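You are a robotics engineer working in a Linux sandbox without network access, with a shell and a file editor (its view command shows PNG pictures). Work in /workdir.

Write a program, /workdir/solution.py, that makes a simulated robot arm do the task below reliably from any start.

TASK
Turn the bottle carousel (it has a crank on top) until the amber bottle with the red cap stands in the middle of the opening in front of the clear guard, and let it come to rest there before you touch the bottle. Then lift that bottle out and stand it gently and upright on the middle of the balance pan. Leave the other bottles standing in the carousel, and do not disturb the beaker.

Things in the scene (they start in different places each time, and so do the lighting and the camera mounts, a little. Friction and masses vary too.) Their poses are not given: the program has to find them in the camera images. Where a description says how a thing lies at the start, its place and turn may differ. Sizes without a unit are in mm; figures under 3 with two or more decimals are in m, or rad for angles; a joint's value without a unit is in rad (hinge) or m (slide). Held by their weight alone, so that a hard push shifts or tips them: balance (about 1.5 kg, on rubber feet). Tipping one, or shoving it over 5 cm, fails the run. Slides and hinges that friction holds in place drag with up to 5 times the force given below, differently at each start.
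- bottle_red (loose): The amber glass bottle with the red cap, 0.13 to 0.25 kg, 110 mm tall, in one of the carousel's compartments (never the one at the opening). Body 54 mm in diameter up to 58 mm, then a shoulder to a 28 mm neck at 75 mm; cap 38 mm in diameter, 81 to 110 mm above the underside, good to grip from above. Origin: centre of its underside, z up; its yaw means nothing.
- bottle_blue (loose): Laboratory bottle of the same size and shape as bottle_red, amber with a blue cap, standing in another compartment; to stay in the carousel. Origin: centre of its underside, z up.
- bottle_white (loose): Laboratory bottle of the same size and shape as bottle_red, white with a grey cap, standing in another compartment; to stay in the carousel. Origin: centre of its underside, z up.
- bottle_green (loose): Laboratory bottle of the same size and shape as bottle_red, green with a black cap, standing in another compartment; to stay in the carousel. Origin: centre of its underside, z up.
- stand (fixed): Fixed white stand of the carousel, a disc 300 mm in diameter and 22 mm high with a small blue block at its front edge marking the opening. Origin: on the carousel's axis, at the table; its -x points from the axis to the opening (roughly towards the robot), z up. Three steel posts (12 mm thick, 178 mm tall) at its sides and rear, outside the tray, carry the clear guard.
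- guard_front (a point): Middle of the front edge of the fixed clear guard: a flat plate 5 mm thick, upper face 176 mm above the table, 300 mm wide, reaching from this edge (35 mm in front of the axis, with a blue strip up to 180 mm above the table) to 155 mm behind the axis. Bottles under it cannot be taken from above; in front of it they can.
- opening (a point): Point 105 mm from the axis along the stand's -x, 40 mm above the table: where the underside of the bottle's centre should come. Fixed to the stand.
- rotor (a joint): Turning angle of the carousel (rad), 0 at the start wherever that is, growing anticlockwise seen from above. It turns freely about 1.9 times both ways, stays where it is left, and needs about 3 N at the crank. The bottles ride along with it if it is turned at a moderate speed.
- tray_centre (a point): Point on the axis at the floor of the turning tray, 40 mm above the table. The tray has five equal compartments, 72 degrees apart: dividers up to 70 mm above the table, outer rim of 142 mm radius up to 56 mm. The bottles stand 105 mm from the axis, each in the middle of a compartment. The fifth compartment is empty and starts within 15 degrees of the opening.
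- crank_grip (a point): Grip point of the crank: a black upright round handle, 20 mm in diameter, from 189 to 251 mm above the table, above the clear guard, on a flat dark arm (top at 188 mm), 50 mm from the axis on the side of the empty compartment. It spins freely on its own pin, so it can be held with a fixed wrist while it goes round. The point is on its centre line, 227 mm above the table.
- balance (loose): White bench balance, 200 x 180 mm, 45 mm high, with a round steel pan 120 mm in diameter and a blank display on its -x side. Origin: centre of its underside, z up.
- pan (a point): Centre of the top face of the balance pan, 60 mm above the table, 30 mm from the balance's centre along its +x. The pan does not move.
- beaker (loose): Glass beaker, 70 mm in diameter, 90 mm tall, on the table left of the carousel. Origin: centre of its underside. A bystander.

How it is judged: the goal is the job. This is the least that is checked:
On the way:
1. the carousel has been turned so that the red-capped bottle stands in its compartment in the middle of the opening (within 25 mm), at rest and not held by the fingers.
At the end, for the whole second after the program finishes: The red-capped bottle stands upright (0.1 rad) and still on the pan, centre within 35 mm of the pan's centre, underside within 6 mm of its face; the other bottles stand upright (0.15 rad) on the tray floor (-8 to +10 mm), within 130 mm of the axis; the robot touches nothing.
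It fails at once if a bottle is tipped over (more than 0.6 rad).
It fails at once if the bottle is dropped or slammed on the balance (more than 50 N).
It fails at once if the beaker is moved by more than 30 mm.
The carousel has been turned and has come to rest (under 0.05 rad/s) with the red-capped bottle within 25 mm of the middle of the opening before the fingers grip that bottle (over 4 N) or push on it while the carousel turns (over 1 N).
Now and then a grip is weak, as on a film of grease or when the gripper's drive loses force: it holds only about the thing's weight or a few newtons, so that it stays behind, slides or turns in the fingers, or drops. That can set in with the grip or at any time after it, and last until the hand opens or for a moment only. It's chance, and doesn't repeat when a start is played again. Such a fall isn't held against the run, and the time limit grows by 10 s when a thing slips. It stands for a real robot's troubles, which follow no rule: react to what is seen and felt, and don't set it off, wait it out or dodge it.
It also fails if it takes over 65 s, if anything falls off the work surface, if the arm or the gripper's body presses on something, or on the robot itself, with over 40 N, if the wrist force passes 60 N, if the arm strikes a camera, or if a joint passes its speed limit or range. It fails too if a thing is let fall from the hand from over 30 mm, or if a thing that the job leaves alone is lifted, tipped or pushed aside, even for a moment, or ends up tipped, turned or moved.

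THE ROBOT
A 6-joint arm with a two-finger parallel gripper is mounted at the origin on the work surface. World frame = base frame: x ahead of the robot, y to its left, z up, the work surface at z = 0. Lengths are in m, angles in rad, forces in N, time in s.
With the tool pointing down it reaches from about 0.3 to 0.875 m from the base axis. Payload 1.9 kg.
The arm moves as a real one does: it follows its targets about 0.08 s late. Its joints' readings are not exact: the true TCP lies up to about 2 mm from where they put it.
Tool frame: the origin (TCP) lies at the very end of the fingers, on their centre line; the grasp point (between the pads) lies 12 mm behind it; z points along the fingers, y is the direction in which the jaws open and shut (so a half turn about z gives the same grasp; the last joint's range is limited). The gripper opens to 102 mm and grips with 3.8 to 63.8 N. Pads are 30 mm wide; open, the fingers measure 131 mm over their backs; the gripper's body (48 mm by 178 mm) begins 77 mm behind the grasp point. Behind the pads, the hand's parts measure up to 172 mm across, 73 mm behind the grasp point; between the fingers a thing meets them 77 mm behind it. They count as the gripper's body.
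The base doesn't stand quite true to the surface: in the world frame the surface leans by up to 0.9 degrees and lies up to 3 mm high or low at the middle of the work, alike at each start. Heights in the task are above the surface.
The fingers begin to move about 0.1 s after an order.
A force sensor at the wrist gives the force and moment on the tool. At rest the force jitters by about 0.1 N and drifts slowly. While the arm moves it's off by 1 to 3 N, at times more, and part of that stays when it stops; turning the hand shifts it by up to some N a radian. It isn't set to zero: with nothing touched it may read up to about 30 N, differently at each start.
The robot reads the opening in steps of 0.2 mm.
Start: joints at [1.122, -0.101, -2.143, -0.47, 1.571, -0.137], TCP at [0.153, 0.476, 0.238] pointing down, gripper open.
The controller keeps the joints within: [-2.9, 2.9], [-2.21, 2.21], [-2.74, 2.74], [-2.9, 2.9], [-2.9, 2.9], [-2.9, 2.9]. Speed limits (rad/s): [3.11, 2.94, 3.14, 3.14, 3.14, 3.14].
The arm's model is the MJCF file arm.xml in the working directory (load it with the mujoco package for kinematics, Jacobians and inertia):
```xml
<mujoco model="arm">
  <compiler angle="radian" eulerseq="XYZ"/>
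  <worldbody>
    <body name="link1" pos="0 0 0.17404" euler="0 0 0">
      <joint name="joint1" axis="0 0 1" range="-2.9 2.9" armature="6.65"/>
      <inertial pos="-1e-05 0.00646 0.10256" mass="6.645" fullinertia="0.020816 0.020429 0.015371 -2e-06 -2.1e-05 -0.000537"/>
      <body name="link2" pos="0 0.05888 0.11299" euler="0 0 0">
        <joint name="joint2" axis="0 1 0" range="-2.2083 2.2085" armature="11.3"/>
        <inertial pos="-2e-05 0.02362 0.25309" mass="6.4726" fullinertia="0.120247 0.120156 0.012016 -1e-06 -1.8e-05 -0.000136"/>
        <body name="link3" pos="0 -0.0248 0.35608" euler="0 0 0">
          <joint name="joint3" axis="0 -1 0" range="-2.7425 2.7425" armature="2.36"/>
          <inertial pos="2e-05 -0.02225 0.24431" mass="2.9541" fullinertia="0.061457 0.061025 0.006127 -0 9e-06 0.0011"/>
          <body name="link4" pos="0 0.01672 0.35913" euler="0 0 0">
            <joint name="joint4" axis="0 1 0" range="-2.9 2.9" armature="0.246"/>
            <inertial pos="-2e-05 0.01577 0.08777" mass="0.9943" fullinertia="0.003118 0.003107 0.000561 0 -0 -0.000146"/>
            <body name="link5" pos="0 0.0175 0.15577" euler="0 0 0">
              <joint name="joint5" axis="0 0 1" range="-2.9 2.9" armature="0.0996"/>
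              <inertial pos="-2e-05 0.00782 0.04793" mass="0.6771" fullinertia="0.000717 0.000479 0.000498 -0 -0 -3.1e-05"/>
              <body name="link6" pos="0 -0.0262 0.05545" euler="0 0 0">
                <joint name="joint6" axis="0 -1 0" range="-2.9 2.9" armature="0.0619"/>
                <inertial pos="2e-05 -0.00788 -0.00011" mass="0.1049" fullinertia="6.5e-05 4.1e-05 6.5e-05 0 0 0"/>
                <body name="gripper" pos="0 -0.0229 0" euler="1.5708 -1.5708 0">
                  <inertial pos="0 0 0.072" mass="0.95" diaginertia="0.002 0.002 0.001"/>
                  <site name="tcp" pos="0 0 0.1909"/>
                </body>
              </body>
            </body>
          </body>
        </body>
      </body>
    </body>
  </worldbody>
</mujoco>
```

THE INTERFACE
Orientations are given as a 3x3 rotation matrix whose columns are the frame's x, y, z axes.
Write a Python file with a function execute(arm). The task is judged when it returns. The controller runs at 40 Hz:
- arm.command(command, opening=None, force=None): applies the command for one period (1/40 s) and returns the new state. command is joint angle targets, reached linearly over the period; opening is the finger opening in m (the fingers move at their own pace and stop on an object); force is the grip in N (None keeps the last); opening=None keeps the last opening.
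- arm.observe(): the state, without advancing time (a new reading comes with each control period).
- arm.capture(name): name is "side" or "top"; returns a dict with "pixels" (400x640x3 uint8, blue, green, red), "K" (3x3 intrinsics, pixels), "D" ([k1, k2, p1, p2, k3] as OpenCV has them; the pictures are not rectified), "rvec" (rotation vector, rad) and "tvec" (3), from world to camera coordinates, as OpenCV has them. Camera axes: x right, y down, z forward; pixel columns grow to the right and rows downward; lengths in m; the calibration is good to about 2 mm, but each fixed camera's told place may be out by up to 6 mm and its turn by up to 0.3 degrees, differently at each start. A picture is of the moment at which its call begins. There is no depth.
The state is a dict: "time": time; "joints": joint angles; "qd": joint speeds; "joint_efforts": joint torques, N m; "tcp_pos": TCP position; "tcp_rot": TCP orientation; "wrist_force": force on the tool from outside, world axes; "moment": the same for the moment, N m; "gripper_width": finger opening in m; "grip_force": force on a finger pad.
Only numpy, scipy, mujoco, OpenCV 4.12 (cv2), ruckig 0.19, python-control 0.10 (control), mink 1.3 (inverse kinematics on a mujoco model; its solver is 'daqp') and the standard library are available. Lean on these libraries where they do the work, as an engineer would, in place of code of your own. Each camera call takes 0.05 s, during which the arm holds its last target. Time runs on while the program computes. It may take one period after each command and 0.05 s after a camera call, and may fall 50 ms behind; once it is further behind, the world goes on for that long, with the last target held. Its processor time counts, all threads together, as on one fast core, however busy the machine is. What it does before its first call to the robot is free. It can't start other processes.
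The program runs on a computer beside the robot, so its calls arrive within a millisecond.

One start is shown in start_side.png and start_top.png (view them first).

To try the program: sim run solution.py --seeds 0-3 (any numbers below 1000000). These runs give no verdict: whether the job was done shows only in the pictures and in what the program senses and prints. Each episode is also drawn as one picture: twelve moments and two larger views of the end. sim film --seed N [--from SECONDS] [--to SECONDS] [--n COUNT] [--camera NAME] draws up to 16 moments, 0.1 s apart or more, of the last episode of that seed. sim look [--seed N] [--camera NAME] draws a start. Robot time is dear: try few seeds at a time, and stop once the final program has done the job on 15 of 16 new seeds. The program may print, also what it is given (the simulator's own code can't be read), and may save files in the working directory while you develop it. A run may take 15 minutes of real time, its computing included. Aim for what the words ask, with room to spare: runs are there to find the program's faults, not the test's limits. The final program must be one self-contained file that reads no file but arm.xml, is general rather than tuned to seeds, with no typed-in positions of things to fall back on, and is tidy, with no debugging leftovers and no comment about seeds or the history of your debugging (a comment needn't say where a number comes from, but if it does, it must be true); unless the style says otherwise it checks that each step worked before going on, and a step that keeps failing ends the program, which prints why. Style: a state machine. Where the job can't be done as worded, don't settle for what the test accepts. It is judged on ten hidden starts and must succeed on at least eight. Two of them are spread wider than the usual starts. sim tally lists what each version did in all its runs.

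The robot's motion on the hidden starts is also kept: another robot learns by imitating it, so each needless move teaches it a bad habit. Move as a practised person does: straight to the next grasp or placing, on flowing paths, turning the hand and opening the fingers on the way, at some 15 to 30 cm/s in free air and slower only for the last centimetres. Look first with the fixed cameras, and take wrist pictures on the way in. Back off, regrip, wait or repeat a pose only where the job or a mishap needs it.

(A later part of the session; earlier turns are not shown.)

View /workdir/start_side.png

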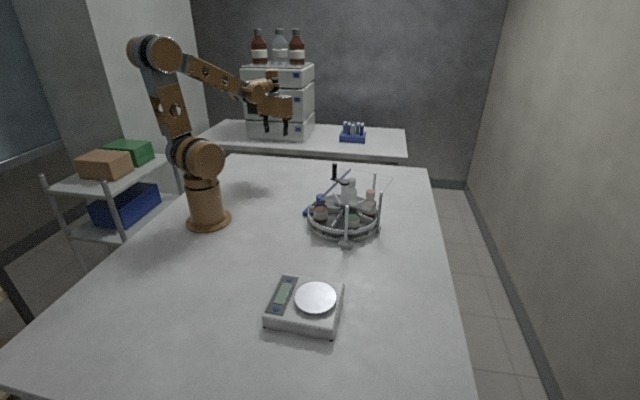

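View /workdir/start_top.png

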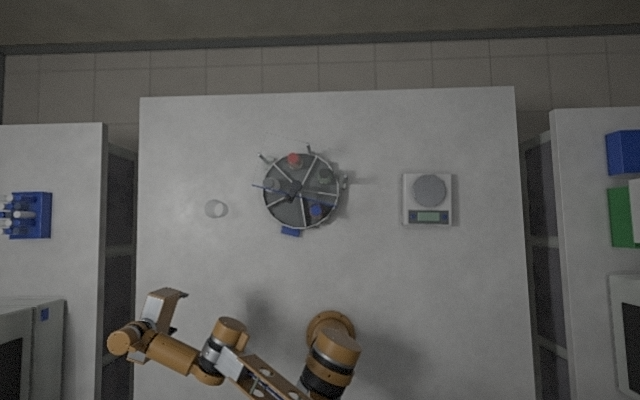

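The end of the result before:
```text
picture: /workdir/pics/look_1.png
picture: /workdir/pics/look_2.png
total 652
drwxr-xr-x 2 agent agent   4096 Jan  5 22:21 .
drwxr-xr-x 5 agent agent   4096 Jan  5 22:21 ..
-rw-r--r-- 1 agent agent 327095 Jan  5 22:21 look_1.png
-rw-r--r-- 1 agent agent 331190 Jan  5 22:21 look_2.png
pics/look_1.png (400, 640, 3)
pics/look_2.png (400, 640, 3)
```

```bash
cd /workdir; mkdir -p looks; for s in $(seq 4 43); do f=$(sim look --seed $s --camera top | cut -d' ' -f2); mv $f looks/t$s.png; done
python -c "
import cv2,numpy as np
ims=[]
for s in range(4,44):
    i=cv2.resize(cv2.imread(f'looks/t{s}.png')[110:270,190:490],None,fx=1.6,fy=1.6,interpolation=cv2.INTER_CUBIC); i=cv2.convertScaleAbs(i,alpha=1.3); cv2.putText(i,str(s),(5,20),0,.7,(0,0,255),2); ims.append(i)
cv2.imwrite('dev/a.png',np.vstack([np.hstack(ims[k:k+4]) for k in range(0,20,4)]))
cv2.imwrite('dev/b.png',np.vstack([np.hstack(ims[k:k+4]) for k in range(20,40,4)]))"
```

View /workdir/dev/a.png

View /workdir/dev/b.png

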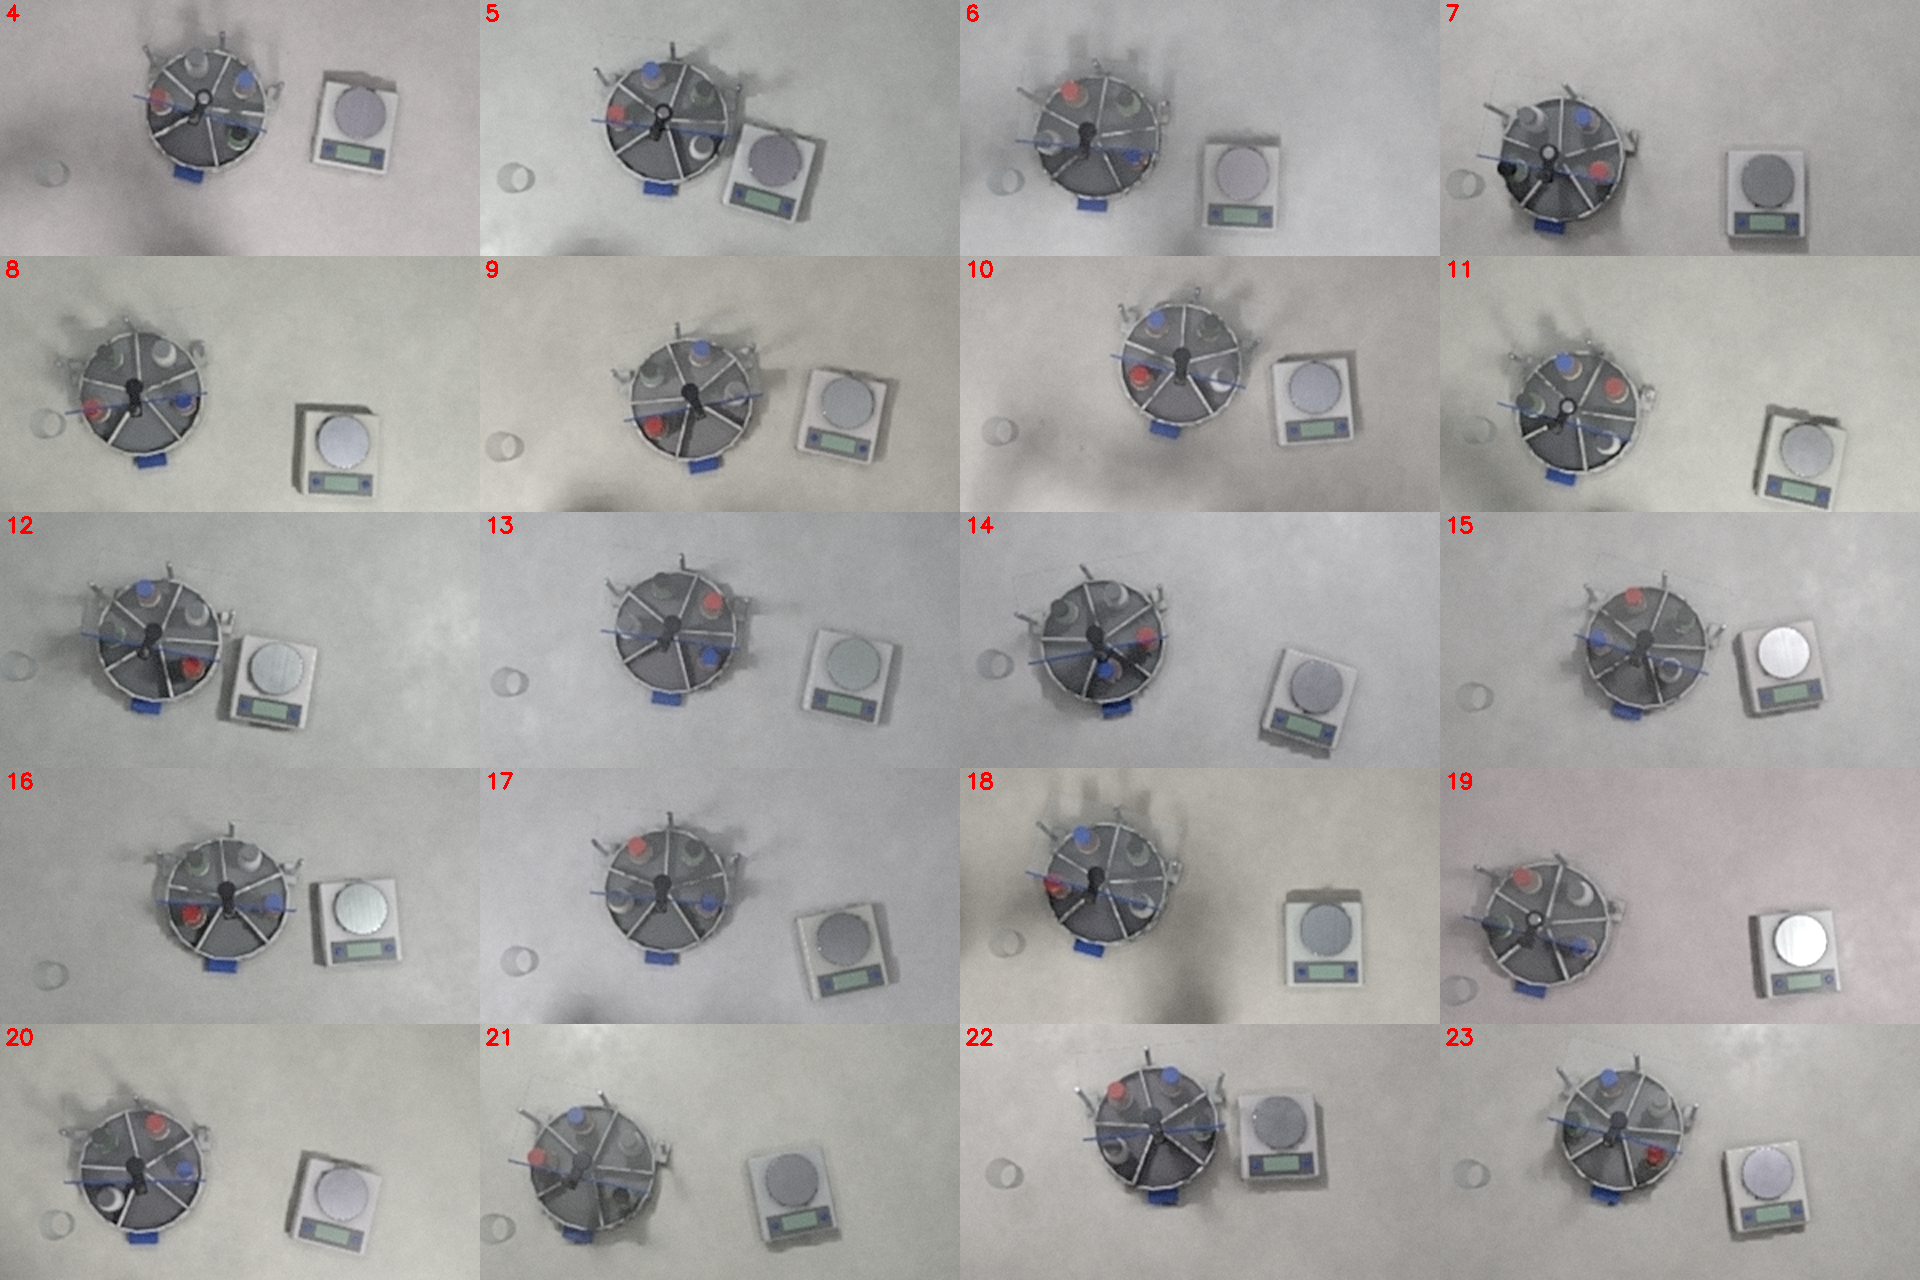

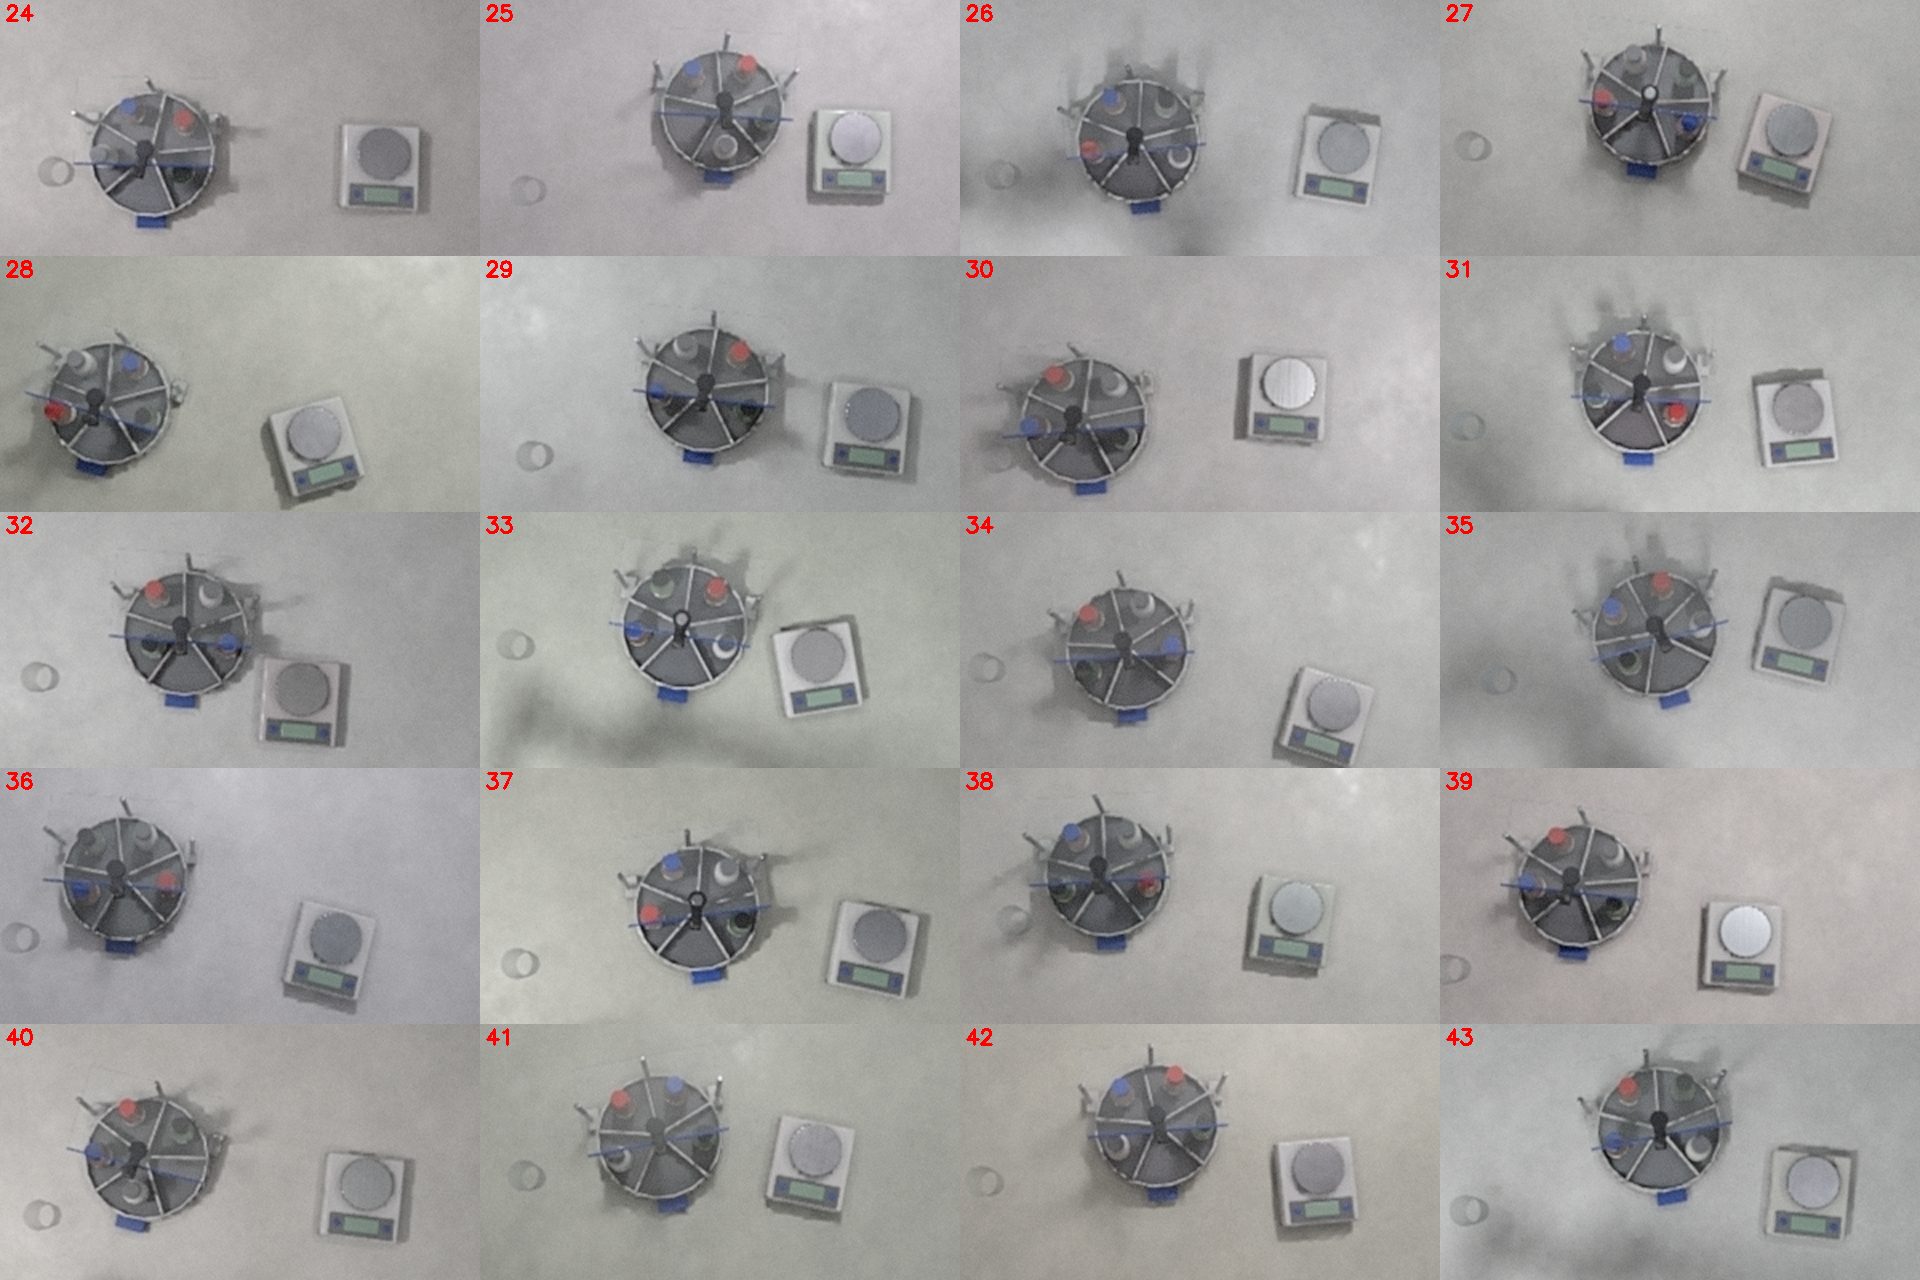

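```bash
cd /workdir; cat > dev/show2.py <<'E'
import pickle,numpy as np,cv2
def proj(c,P): return cv2.projectPoints(np.ascontiguousarray(P.reshape(-1,3),float),np.array(c['rvec']),np.array(c['tvec']),np.array(c['K']),np.array(c['D']))[0].reshape(P.shape[:-1]+(2,))
rows=[]
for s in range(4):
    d=pickle.load(open(f'data/s{s}.pkl','rb'));r=[]
    for n in('top','side'):
        c=d[n][0]; im=np.mean([k['pixels'] for k in d[n]],0).astype(np.float32)
        R=cv2.Rodrigues(np.array(c['rvec']))[0]; print(n,-R.T@c['tvec'])
        for P in (np.zeros(3),d['state']['tcp_pos']):
            u=proj(c,P[None])[0]; Z=6
            M=np.array([[Z,0,240-Z*u[0]],[0,Z,240-Z*u[1]]]); w=cv2.convertScaleAbs(cv2.warpAffine(im,M,(480,480),flags=cv2.INTER_CUBIC),alpha=1.3)
            a=np.linspace(0,6.28,40)
            Q=np.c_[.09*np.cos(a),.09*np.sin(a),0*a] if P[0]==0 else P+np.outer([-.0655,-.051,0,.051,.0655],d['state']['tcp_rot'][:,1])
            for q in proj(c,Q): cv2.circle(w,tuple(np.round((q-u)*Z+240).astype(int)),1,(0,255,0),-1)
            r.append(w)
    rows.append(np.hstack(r))
cv2.imwrite('dev/a.png',np.vstack(rows))
E
python dev/show2.py
```

View /workdir/dev/a.png

```text
top [ 0.40145687 -0.02113715  1.32950389]
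side [ 0.66252814 -1.00856188  0.69815897]
top [ 0.38382163 -0.0106061   1.3504761 ]
side [ 0.66200611 -0.99426148  0.71260265]
top [0.39521807 0.00633862 1.35588915]
side [ 0.65814584 -0.99037319  0.7343437 ]
top [ 0.40824205 -0.01046148  1.35684639]
side [ 0.64207054 -0.98470883  0.69877587]
```

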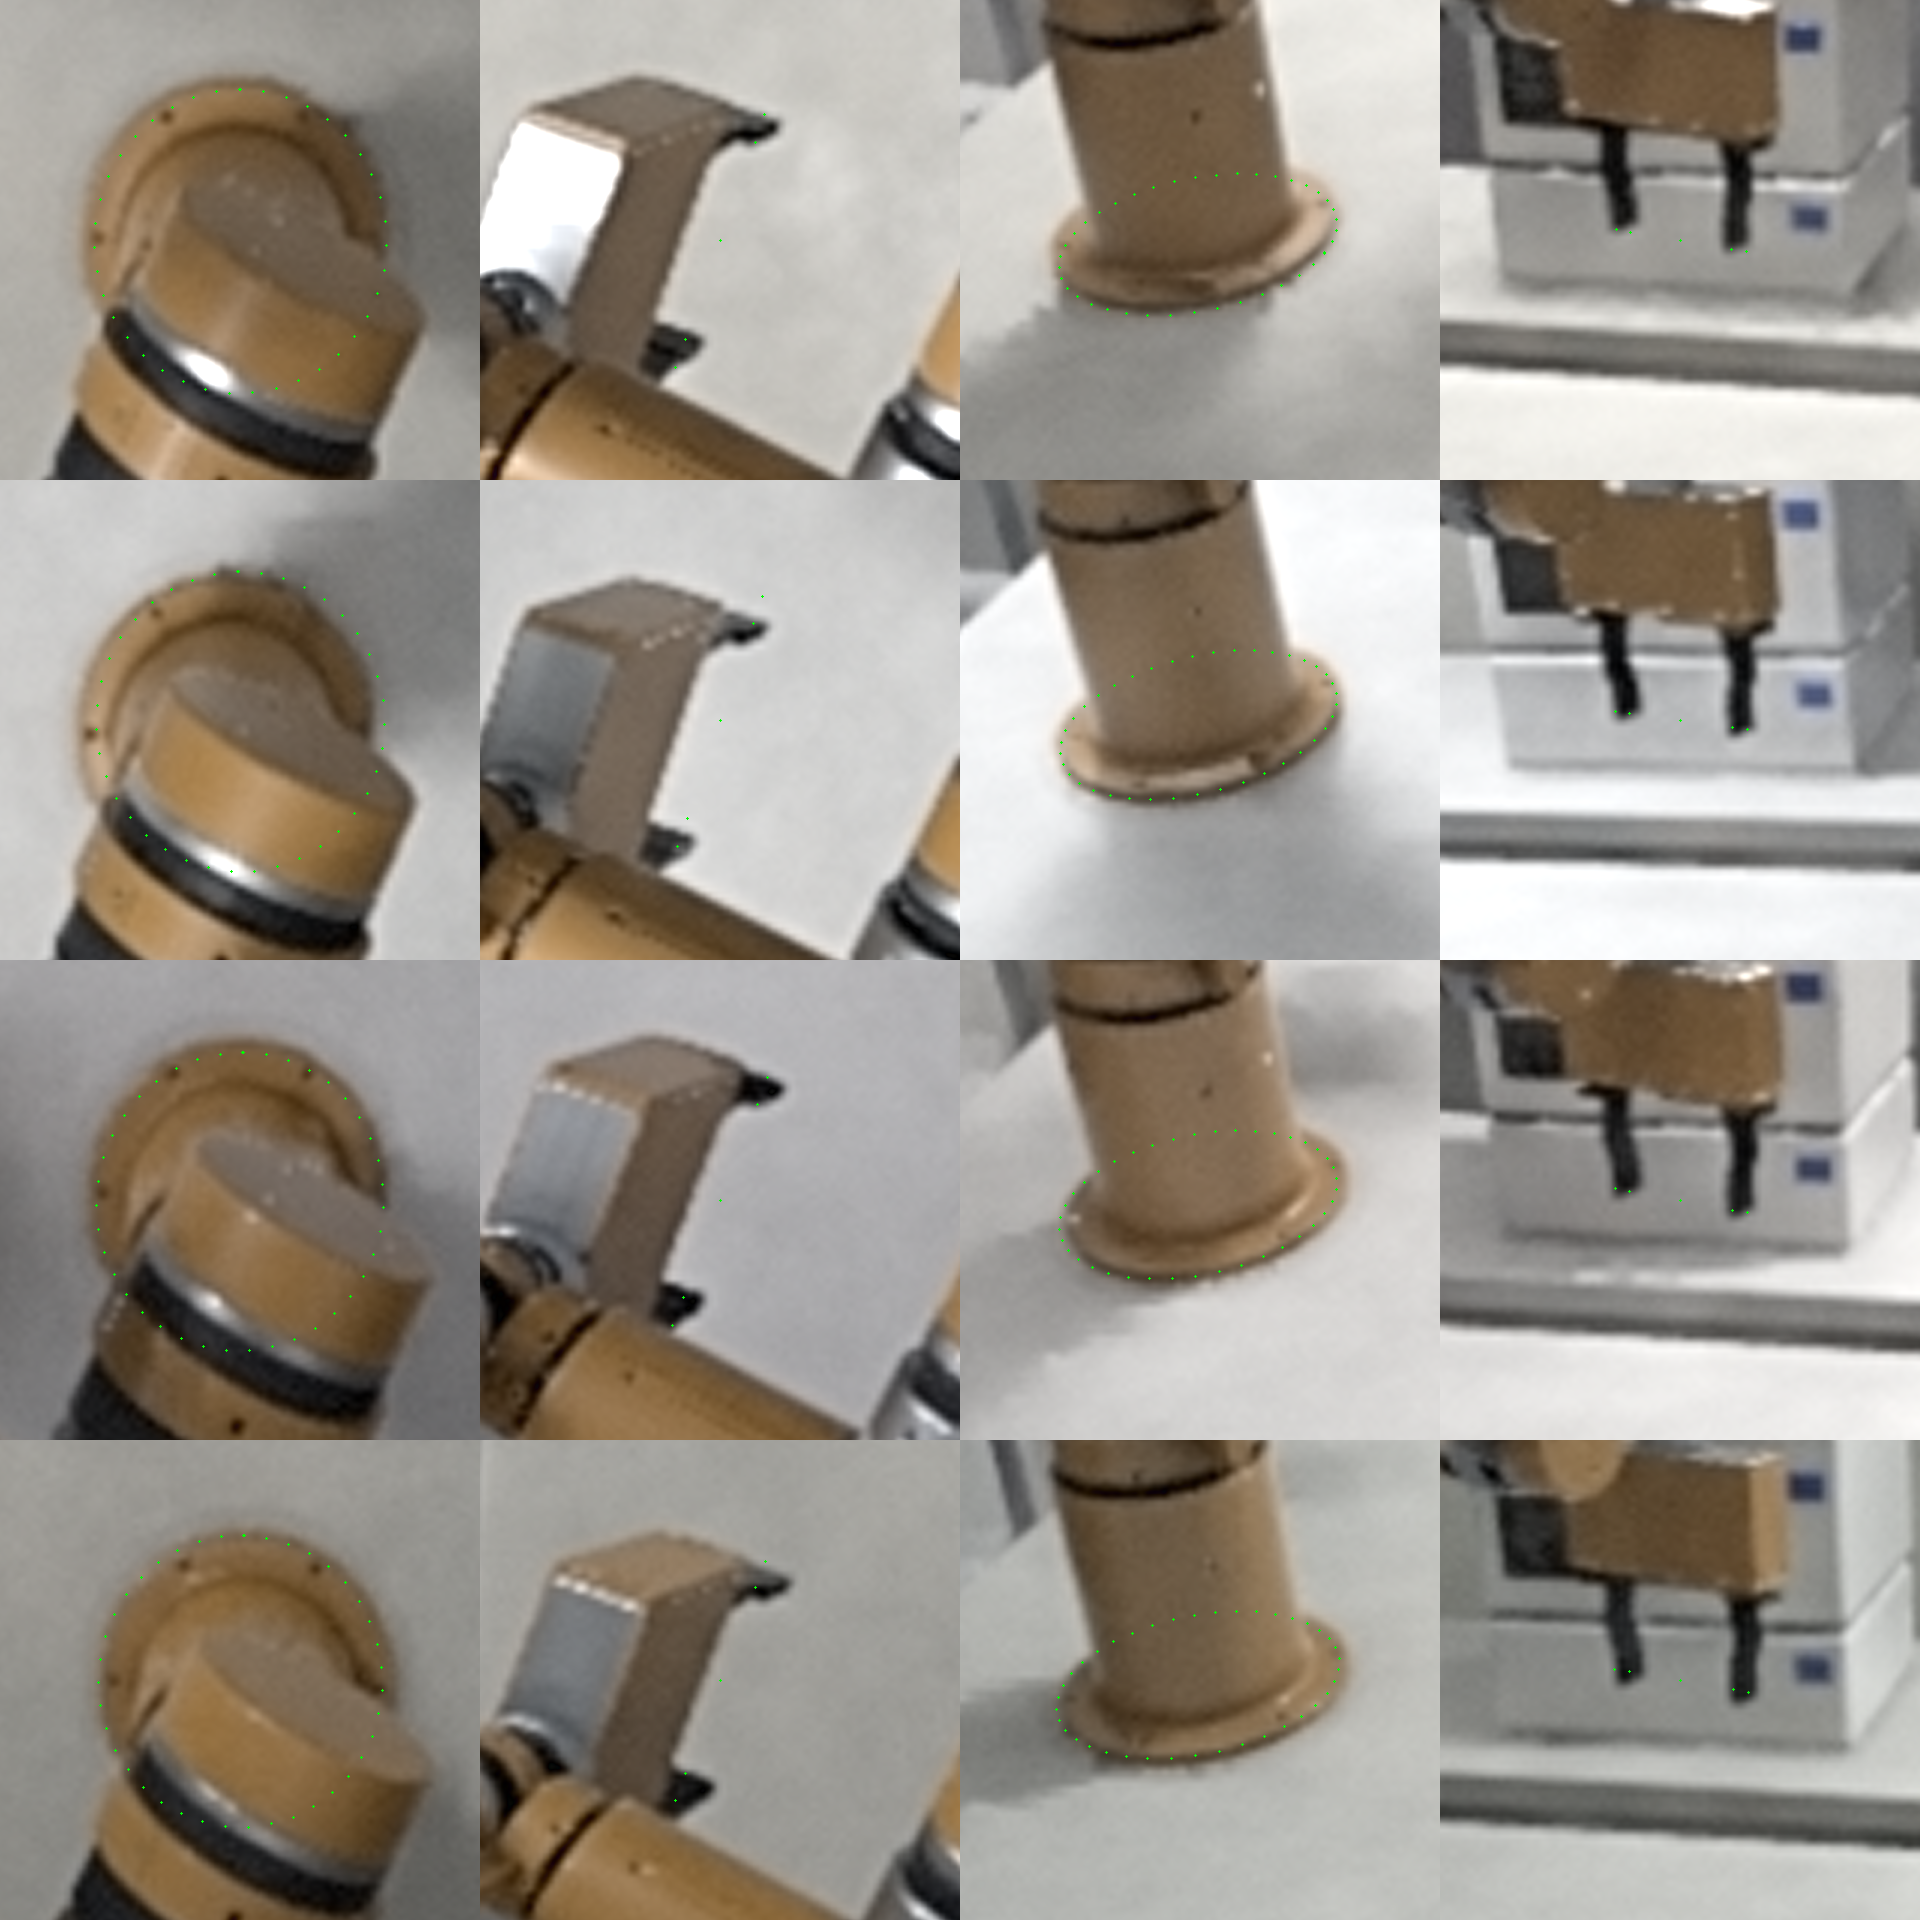

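```bash
cd /workdir; cat > dev/p1.py <<'E'
"""Crank the red-capped bottle to the carousel's opening and stand it on the balance.

The job is a state machine (class Job). The fixed cameras, aligned on the robot's own
base, find the things; the wrist force guides the cranking and the setting down.
Lengths are in m, angles in rad, forces in N; heights are above the table.
"""
from collections import Counter, deque
from enum import Enum, auto

import cv2
import mink
import mujoco
import numpy as np
import ruckig
from scipy.interpolate import BSpline
from scipy.ndimage import map_coordinates
from scipy.optimize import minimize

DT = 1 / 40

# Carousel
RIM_RADIUS, RIM_Z = 0.140, 0.056
TRAY_Z, DIVIDER_Z = 0.040, 0.070
PITCH = 2 * np.pi / 5
OPENING_RADIUS = 0.105
STRIP_OFFSET, STRIP_Z = 0.033, 0.179
BLOCK_RADIUS, BLOCK_Z = 0.165, 0.020
CRANK_RADIUS, CRANK_ARM_Z, CRANK_GRIP_Z = 0.050, 0.188, 0.227
HANDLE_DIAMETER = 0.020
# Bottle (heights above its underside)
CAP_DIAMETER, CAP_MIDDLE, CAP_TOP = 0.038, 0.096, 0.110
# Balance
PAN_RADIUS, PAN_Z = 0.060, 0.060
DISPLAY_Z, DISPLAY_TO_PAN = 0.046, 0.100
# Robot
FLANGE_RADIUS, FLANGE_HEIGHT = 0.091, 0.010
PAD_DEPTH = 0.012


class Failure(Exception):
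    """The job cannot go on; the message says why."""


def heading(angle):
    """Level unit vector(s) at the given angle(s) from +x."""
    return np.stack([np.cos(angle), np.sin(angle)], axis=-1)


def bearing(vector):
    return np.arctan2(vector[1], vector[0])


def wrap(angle, period=2 * np.pi):
    return (angle + period / 2) % period - period / 2


def at_height(xy, z):
    xy = np.asarray(xy)
    return np.concatenate([xy, np.broadcast_to(z, xy.shape[:-1])[..., None]], axis=-1)


# ---------------------------------------------------------------- vision

class View:
    """One undistorted picture, as colour channels that can be read at world points."""

    def __init__(self, shot, shift=(0.0, 0.0)):
        self.K = np.array(shot["K"], float)
        pixels = cv2.undistort(shot["pixels"].astype(np.float32), self.K, np.array(shot["D"], float))
        self.rot = cv2.Rodrigues(np.array(shot["rvec"], float))[0]
        self.origin = -self.rot.T @ np.ravel(shot["tvec"])
        self.shift = np.array(shift)
        b, g, r = cv2.split(pixels)
        grey = (b + g + r) / 3 + 10
        self.light = np.log(grey)
        self.blue = (b - (r + g) / 2) / grey
        self.green = (g - (r + b) / 2) / grey
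        self.orange = (r - b) / 255
        self.red = (r - g - 1.5 * np.maximum(g - b, 0)) / (r + 30)

    def project(self, points):
        rays = (points - self.origin) @ (self.K @ self.rot).T
        return rays[..., :2] / rays[..., 2:] + self.shift

    def ray(self, pixel):
        direction = self.rot.T @ np.linalg.solve(self.K, np.append(pixel - self.shift, 1))
        return direction / np.linalg.norm(direction)

    def on_plane(self, pixel, z):
        """The x, y at which the pixel's ray has height z."""
        direction = self.ray(pixel)
        return (self.origin + direction * (z - self.origin[2]) / direction[2])[:2]

    def scale(self, point):
        """Pixels per metre at a world point."""
        return self.K[0, 0] / (self.rot[2] @ (point - self.origin))

    def read(self, channel, xy, z, shift=0.0):
        pixels = self.project(at_height(xy, z)) + shift
        return map_coordinates(channel, [pixels[..., 1], pixels[..., 0]], order=1, mode="nearest")

    def ridge(self, channel, xy, across, z):
        """How far the channel stands above its values on both sides of each point."""
        sides = np.maximum(self.read(channel, xy + across, z), self.read(channel, xy - across, z))
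        return self.read(channel, xy, z) - sides


def climb(score, start, steps):
    """The local maximum of score near start, and the score there."""
    start, steps = np.array(start, float), np.array(steps, float)
    simplex = np.vstack([np.zeros(len(start)), np.eye(len(start))])
    best = minimize(lambda x: -score(start + x * steps), simplex[0], method="Nelder-Mead",
                    options={"initial_simplex": simplex, "xatol": 0.03, "fatol": np.inf})
    return start + best.x * steps, -best.fun


def blobs(mask, least):
    """Pixel coordinates of the mask's connected regions of at least this area, largest first."""
    _, labels, stats, _ = cv2.connectedComponentsWithStats(mask.astype(np.uint8))
    areas = stats[1:, cv2.CC_STAT_AREA]
    return [np.argwhere(labels == i + 1)[:, ::-1] for i in np.argsort(-areas) if areas[i] >= least]


def base_shift(view):
    """The camera's error in pixels, from the outline of the robot's base flange."""
    off_centre = np.linspace(-1.3, 1.8, 60)
    normals = heading(bearing(view.origin) + off_centre)
    z = FLANGE_HEIGHT * np.clip(0.5 - 2 * np.cos(off_centre), 0, 1)

    def outline(shift):
        inside = view.read(view.orange, (FLANGE_RADIUS - 0.005) * normals, z, shift)
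        outside = view.read(view.orange, (FLANGE_RADIUS + 0.005) * normals, z, shift)
        return np.mean(inside - outside)

    start = max(((u, v) for u in range(-4, 5, 2) for v in range(-4, 5, 2)), key=outline)
    shift, contrast = climb(outline, start, [1, 1])
    return shift if contrast > 0.02 else np.zeros(2)


def divider_contrast(view, axis, crank):
    """How clearly the five dividers show where this crank angle puts them."""
    angles = crank + PITCH * (np.arange(5)[:, None] + 0.5)
    points = axis + np.linspace(0.04, 0.13, 24)[:, None] * heading(angles)
    ridge = view.ridge(view.light, points, 0.007 * heading(angles + np.pi / 2), DIVIDER_Z)
    return np.clip(ridge, -0.05, 0.5).mean()


def find_tray(view):
    """The carousel's axis and the crank's angle, from the top camera."""
    radius = RIM_RADIUS * view.scale(at_height(view.origin[:2], RIM_Z))
    half = int(1.25 * radius)
    disc = (np.hypot(*np.mgrid[-half:half + 1, -half:half + 1]) > radius).astype(np.float32)
    match = cv2.matchTemplate(view.light + 4 * np.abs(view.orange), disc, cv2.TM_CCOEFF_NORMED)
    axis = view.on_plane(np.add(cv2.minMaxLoc(match)[3], half), RIM_Z)

    normals = heading(np.linspace(0, 2 * np.pi, 120, endpoint=False))

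    def rim_contrast(centre):
        on, inside, outside = (view.read(view.light, centre + (RIM_RADIUS + d) * normals, RIM_Z)
                               for d in (0, -0.006, 0.006))
        return np.clip(on - (inside + outside) / 2, -0.2, 0.5).mean()

    grid = np.arange(-0.016, 0.017, 0.004)
    axis = max((axis + (x, y) for x in grid for y in grid), key=rim_contrast)
    phase = max(np.arange(0, PITCH, 0.025), key=lambda a: divider_contrast(view, axis, a))
    fit, contrast = climb(lambda p: rim_contrast(p[:2]) + divider_contrast(view, p[:2], p[2]),
                          [*axis, phase], [0.002, 0.002, 0.02])
    if contrast < 0.15:
        return None
    axis, phase = fit[:2], fit[2]

    def crank_light(angle):
        arm = axis + np.linspace(0.022, CRANK_RADIUS + 0.005, 12)[:, None] * heading(angle)
        return view.read(view.light, arm, CRANK_ARM_Z).mean()

    return axis, phase, [crank_light(a) for a in phase + PITCH * np.arange(5)]


def find_opening(view, axis):
    """Direction from the axis to the opening: roughly by the blue block, finely by the blue strip."""
    angles = np.arange(-np.pi, np.pi, 0.03)
    arcs = axis + BLOCK_RADIUS * heading(angles[:, None] + np.linspace(-0.22, 0.22, 15))
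    rough = angles[view.read(view.blue, arcs, BLOCK_Z).mean(axis=1).argmax()]

    def strip_contrast(pose):
        angle, offset = pose
        along = np.linspace(-0.145, 0.145, 80)[:, None] * heading(angle + np.pi / 2)
        points = axis + offset * heading(angle) + along
        return view.ridge(view.blue, points, 0.009 * heading(angle), STRIP_Z).clip(0, 0.4).mean()

    start = max(((rough + d, STRIP_OFFSET) for d in np.arange(-0.2, 0.2, 0.015)), key=strip_contrast)
    (angle, _), contrast = climb(strip_contrast, start, [0.015, 0.002])
    return angle if contrast > 0.04 else None


def find_pan(view):
    """The pan's centre: the round edge that lies beside the balance's green display."""
    normals = heading(np.linspace(0, 2 * np.pi, 72, endpoint=False))

    def edge_contrast(centre):
        inside, on, outside = (view.read(view.light, centre + (PAN_RADIUS + d) * normals, PAN_Z)
                               for d in (-0.004, 0, 0.004))
        return np.sqrt(np.abs(inside - on) + np.abs(outside - on)).mean(axis=-1)

    green = cv2.GaussianBlur(view.green, (0, 0), 1)
    grid = np.mgrid[-0.015:0.016:0.003, -0.015:0.016:0.003].reshape(2, -1).T
    fits = []
    for pixels in blobs(green > np.median(green) + 0.08, 80):
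        corners = cv2.boxPoints(cv2.minAreaRect(pixels.astype(np.float32)))
        corners = np.array([view.on_plane(c, DISPLAY_Z) for c in corners])
        short, long = sorted(np.diff(corners[:3], axis=0), key=np.linalg.norm)
        if not (0.06 < np.linalg.norm(long) < 0.10 and 0.02 < np.linalg.norm(short) < 0.055):
            continue
        across = DISPLAY_TO_PAN * heading(bearing(long) + np.pi / 2)
        starts = corners.mean(axis=0) + np.vstack([grid + across, grid - across])
        start = starts[edge_contrast(starts[:, None]).argmax()]
        fits.append(climb(edge_contrast, start, [0.002, 0.002]))
    centre, contrast = max(fits, key=lambda fit: fit[1], default=(None, 0))
    return centre if contrast > 0.25 else None


def find_cap(view, near, reach):
    """The middle pixel of the red cap, if it shows within reach of a world point."""
    red = cv2.GaussianBlur(view.red, (0, 0), 0.7)
    scale = view.scale(near)
    for pixels in blobs(red > 0.17, 0.25 * (CAP_DIAMETER * scale) ** 2):
        strength = red[pixels[:, 1], pixels[:, 0]]
        middle = pixels[strength > 0.55 * np.percentile(strength, 90)].mean(axis=0)
        if np.linalg.norm(middle - view.project(near)) < reach * scale:
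            return middle
    return None
E
cat > dev/tp.py <<'E'
import sys,pickle,time; sys.path.insert(0,'dev')
import p1
from p1 import *
np.set_printoptions(precision=3,suppress=True,linewidth=200)
sc=[];oc=p1.climb
def cl(*a):
    r=oc(*a); sc.append(r); return r
p1.climb=cl
d0=pickle.load(open('data/s1.pkl','rb')); ims=[]
for s in range(44):
    sc.clear();t=time.time()
    if s<4: d=pickle.load(open(f'data/s{s}.pkl','rb')); shot=d['top'][0]
    else: shot=dict(d0['top'][0],pixels=cv2.imread(f'looks/t{s}.png'))
    v=View(shot)
    if s<4: v.shift=base_shift(v)
    ax,ph,L=find_tray(v); op=find_opening(v,ax); pan=find_pan(v); cap=v.on_plane(find_cap(v,at_height(ax,.14),.15),.14)
    cr=op+wrap(ph-op,PITCH); k=int(round(wrap(cr-ph)/PITCH))%5; L=np.roll(L,-k)
    print(s,'%.2fs'%(time.time()-t),ax,'op %.1f cr %.1f capr %.1f capa %.1f'%(np.degrees(wrap(op-np.pi)),np.degrees(cr-op),1e3*np.linalg.norm(cap-ax),np.degrees(wrap(bearing(cap-ax)-cr,PITCH))),pan,'dark %.2f'%(min(L[1:])-L[0]),np.array([x[1] for x in sc]),'off %.1f'%(1e3*sc[2 if s<4 else 1][0][1]))
    if s<4:
        w=View(d['side'][0]); w.shift=base_shift(w); P=at_height(cap,.136); print('   ',v.shift,w.shift,sc[-1][1],find_cap(w,P,.1)-w.project(P))
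    im=cv2.resize(shot['pixels'][110:280,190:490],None,fx=2,fy=2,interpolation=cv2.INTER_CUBIC)
    n=heading(np.linspace(0,6.28,24))
    for P in [at_height(ax+.14*n,.056),at_height(pan+.06*n,.06),at_height(np.array([cap]),.15),at_height(np.array([ax+.05*heading(cr)]),.251),at_height(np.array([ax+.165*heading(op)]),.02)]:
        for q in v.project(P): cv2.circle(im,tuple(np.round((q+.5-[190,110])*2-.5).astype(int)),1,(0,255,255),-1)
    ims.append(im)
cv2.imwrite('dev/a.png',np.vstack([np.hstack([ims[i] for i in r]) for r in [(0,2,5),(8,15,16),(19,23,25),(30,38,41)]]))
E
python dev/tp.py
```

View /workdir/dev/a.png

```text
Traceback (most recent call last):
  File "/workdir/dev/tp.py", line 16, in <module>
    ax,ph,L=find_tray(v); op=find_opening(v,ax); pan=find_pan(v); cap=v.on_plane(find_cap(v,at_height(ax,.14),.15),.14)
    ^^^^^^^
TypeError: cannot unpack non-iterable NoneType object
```

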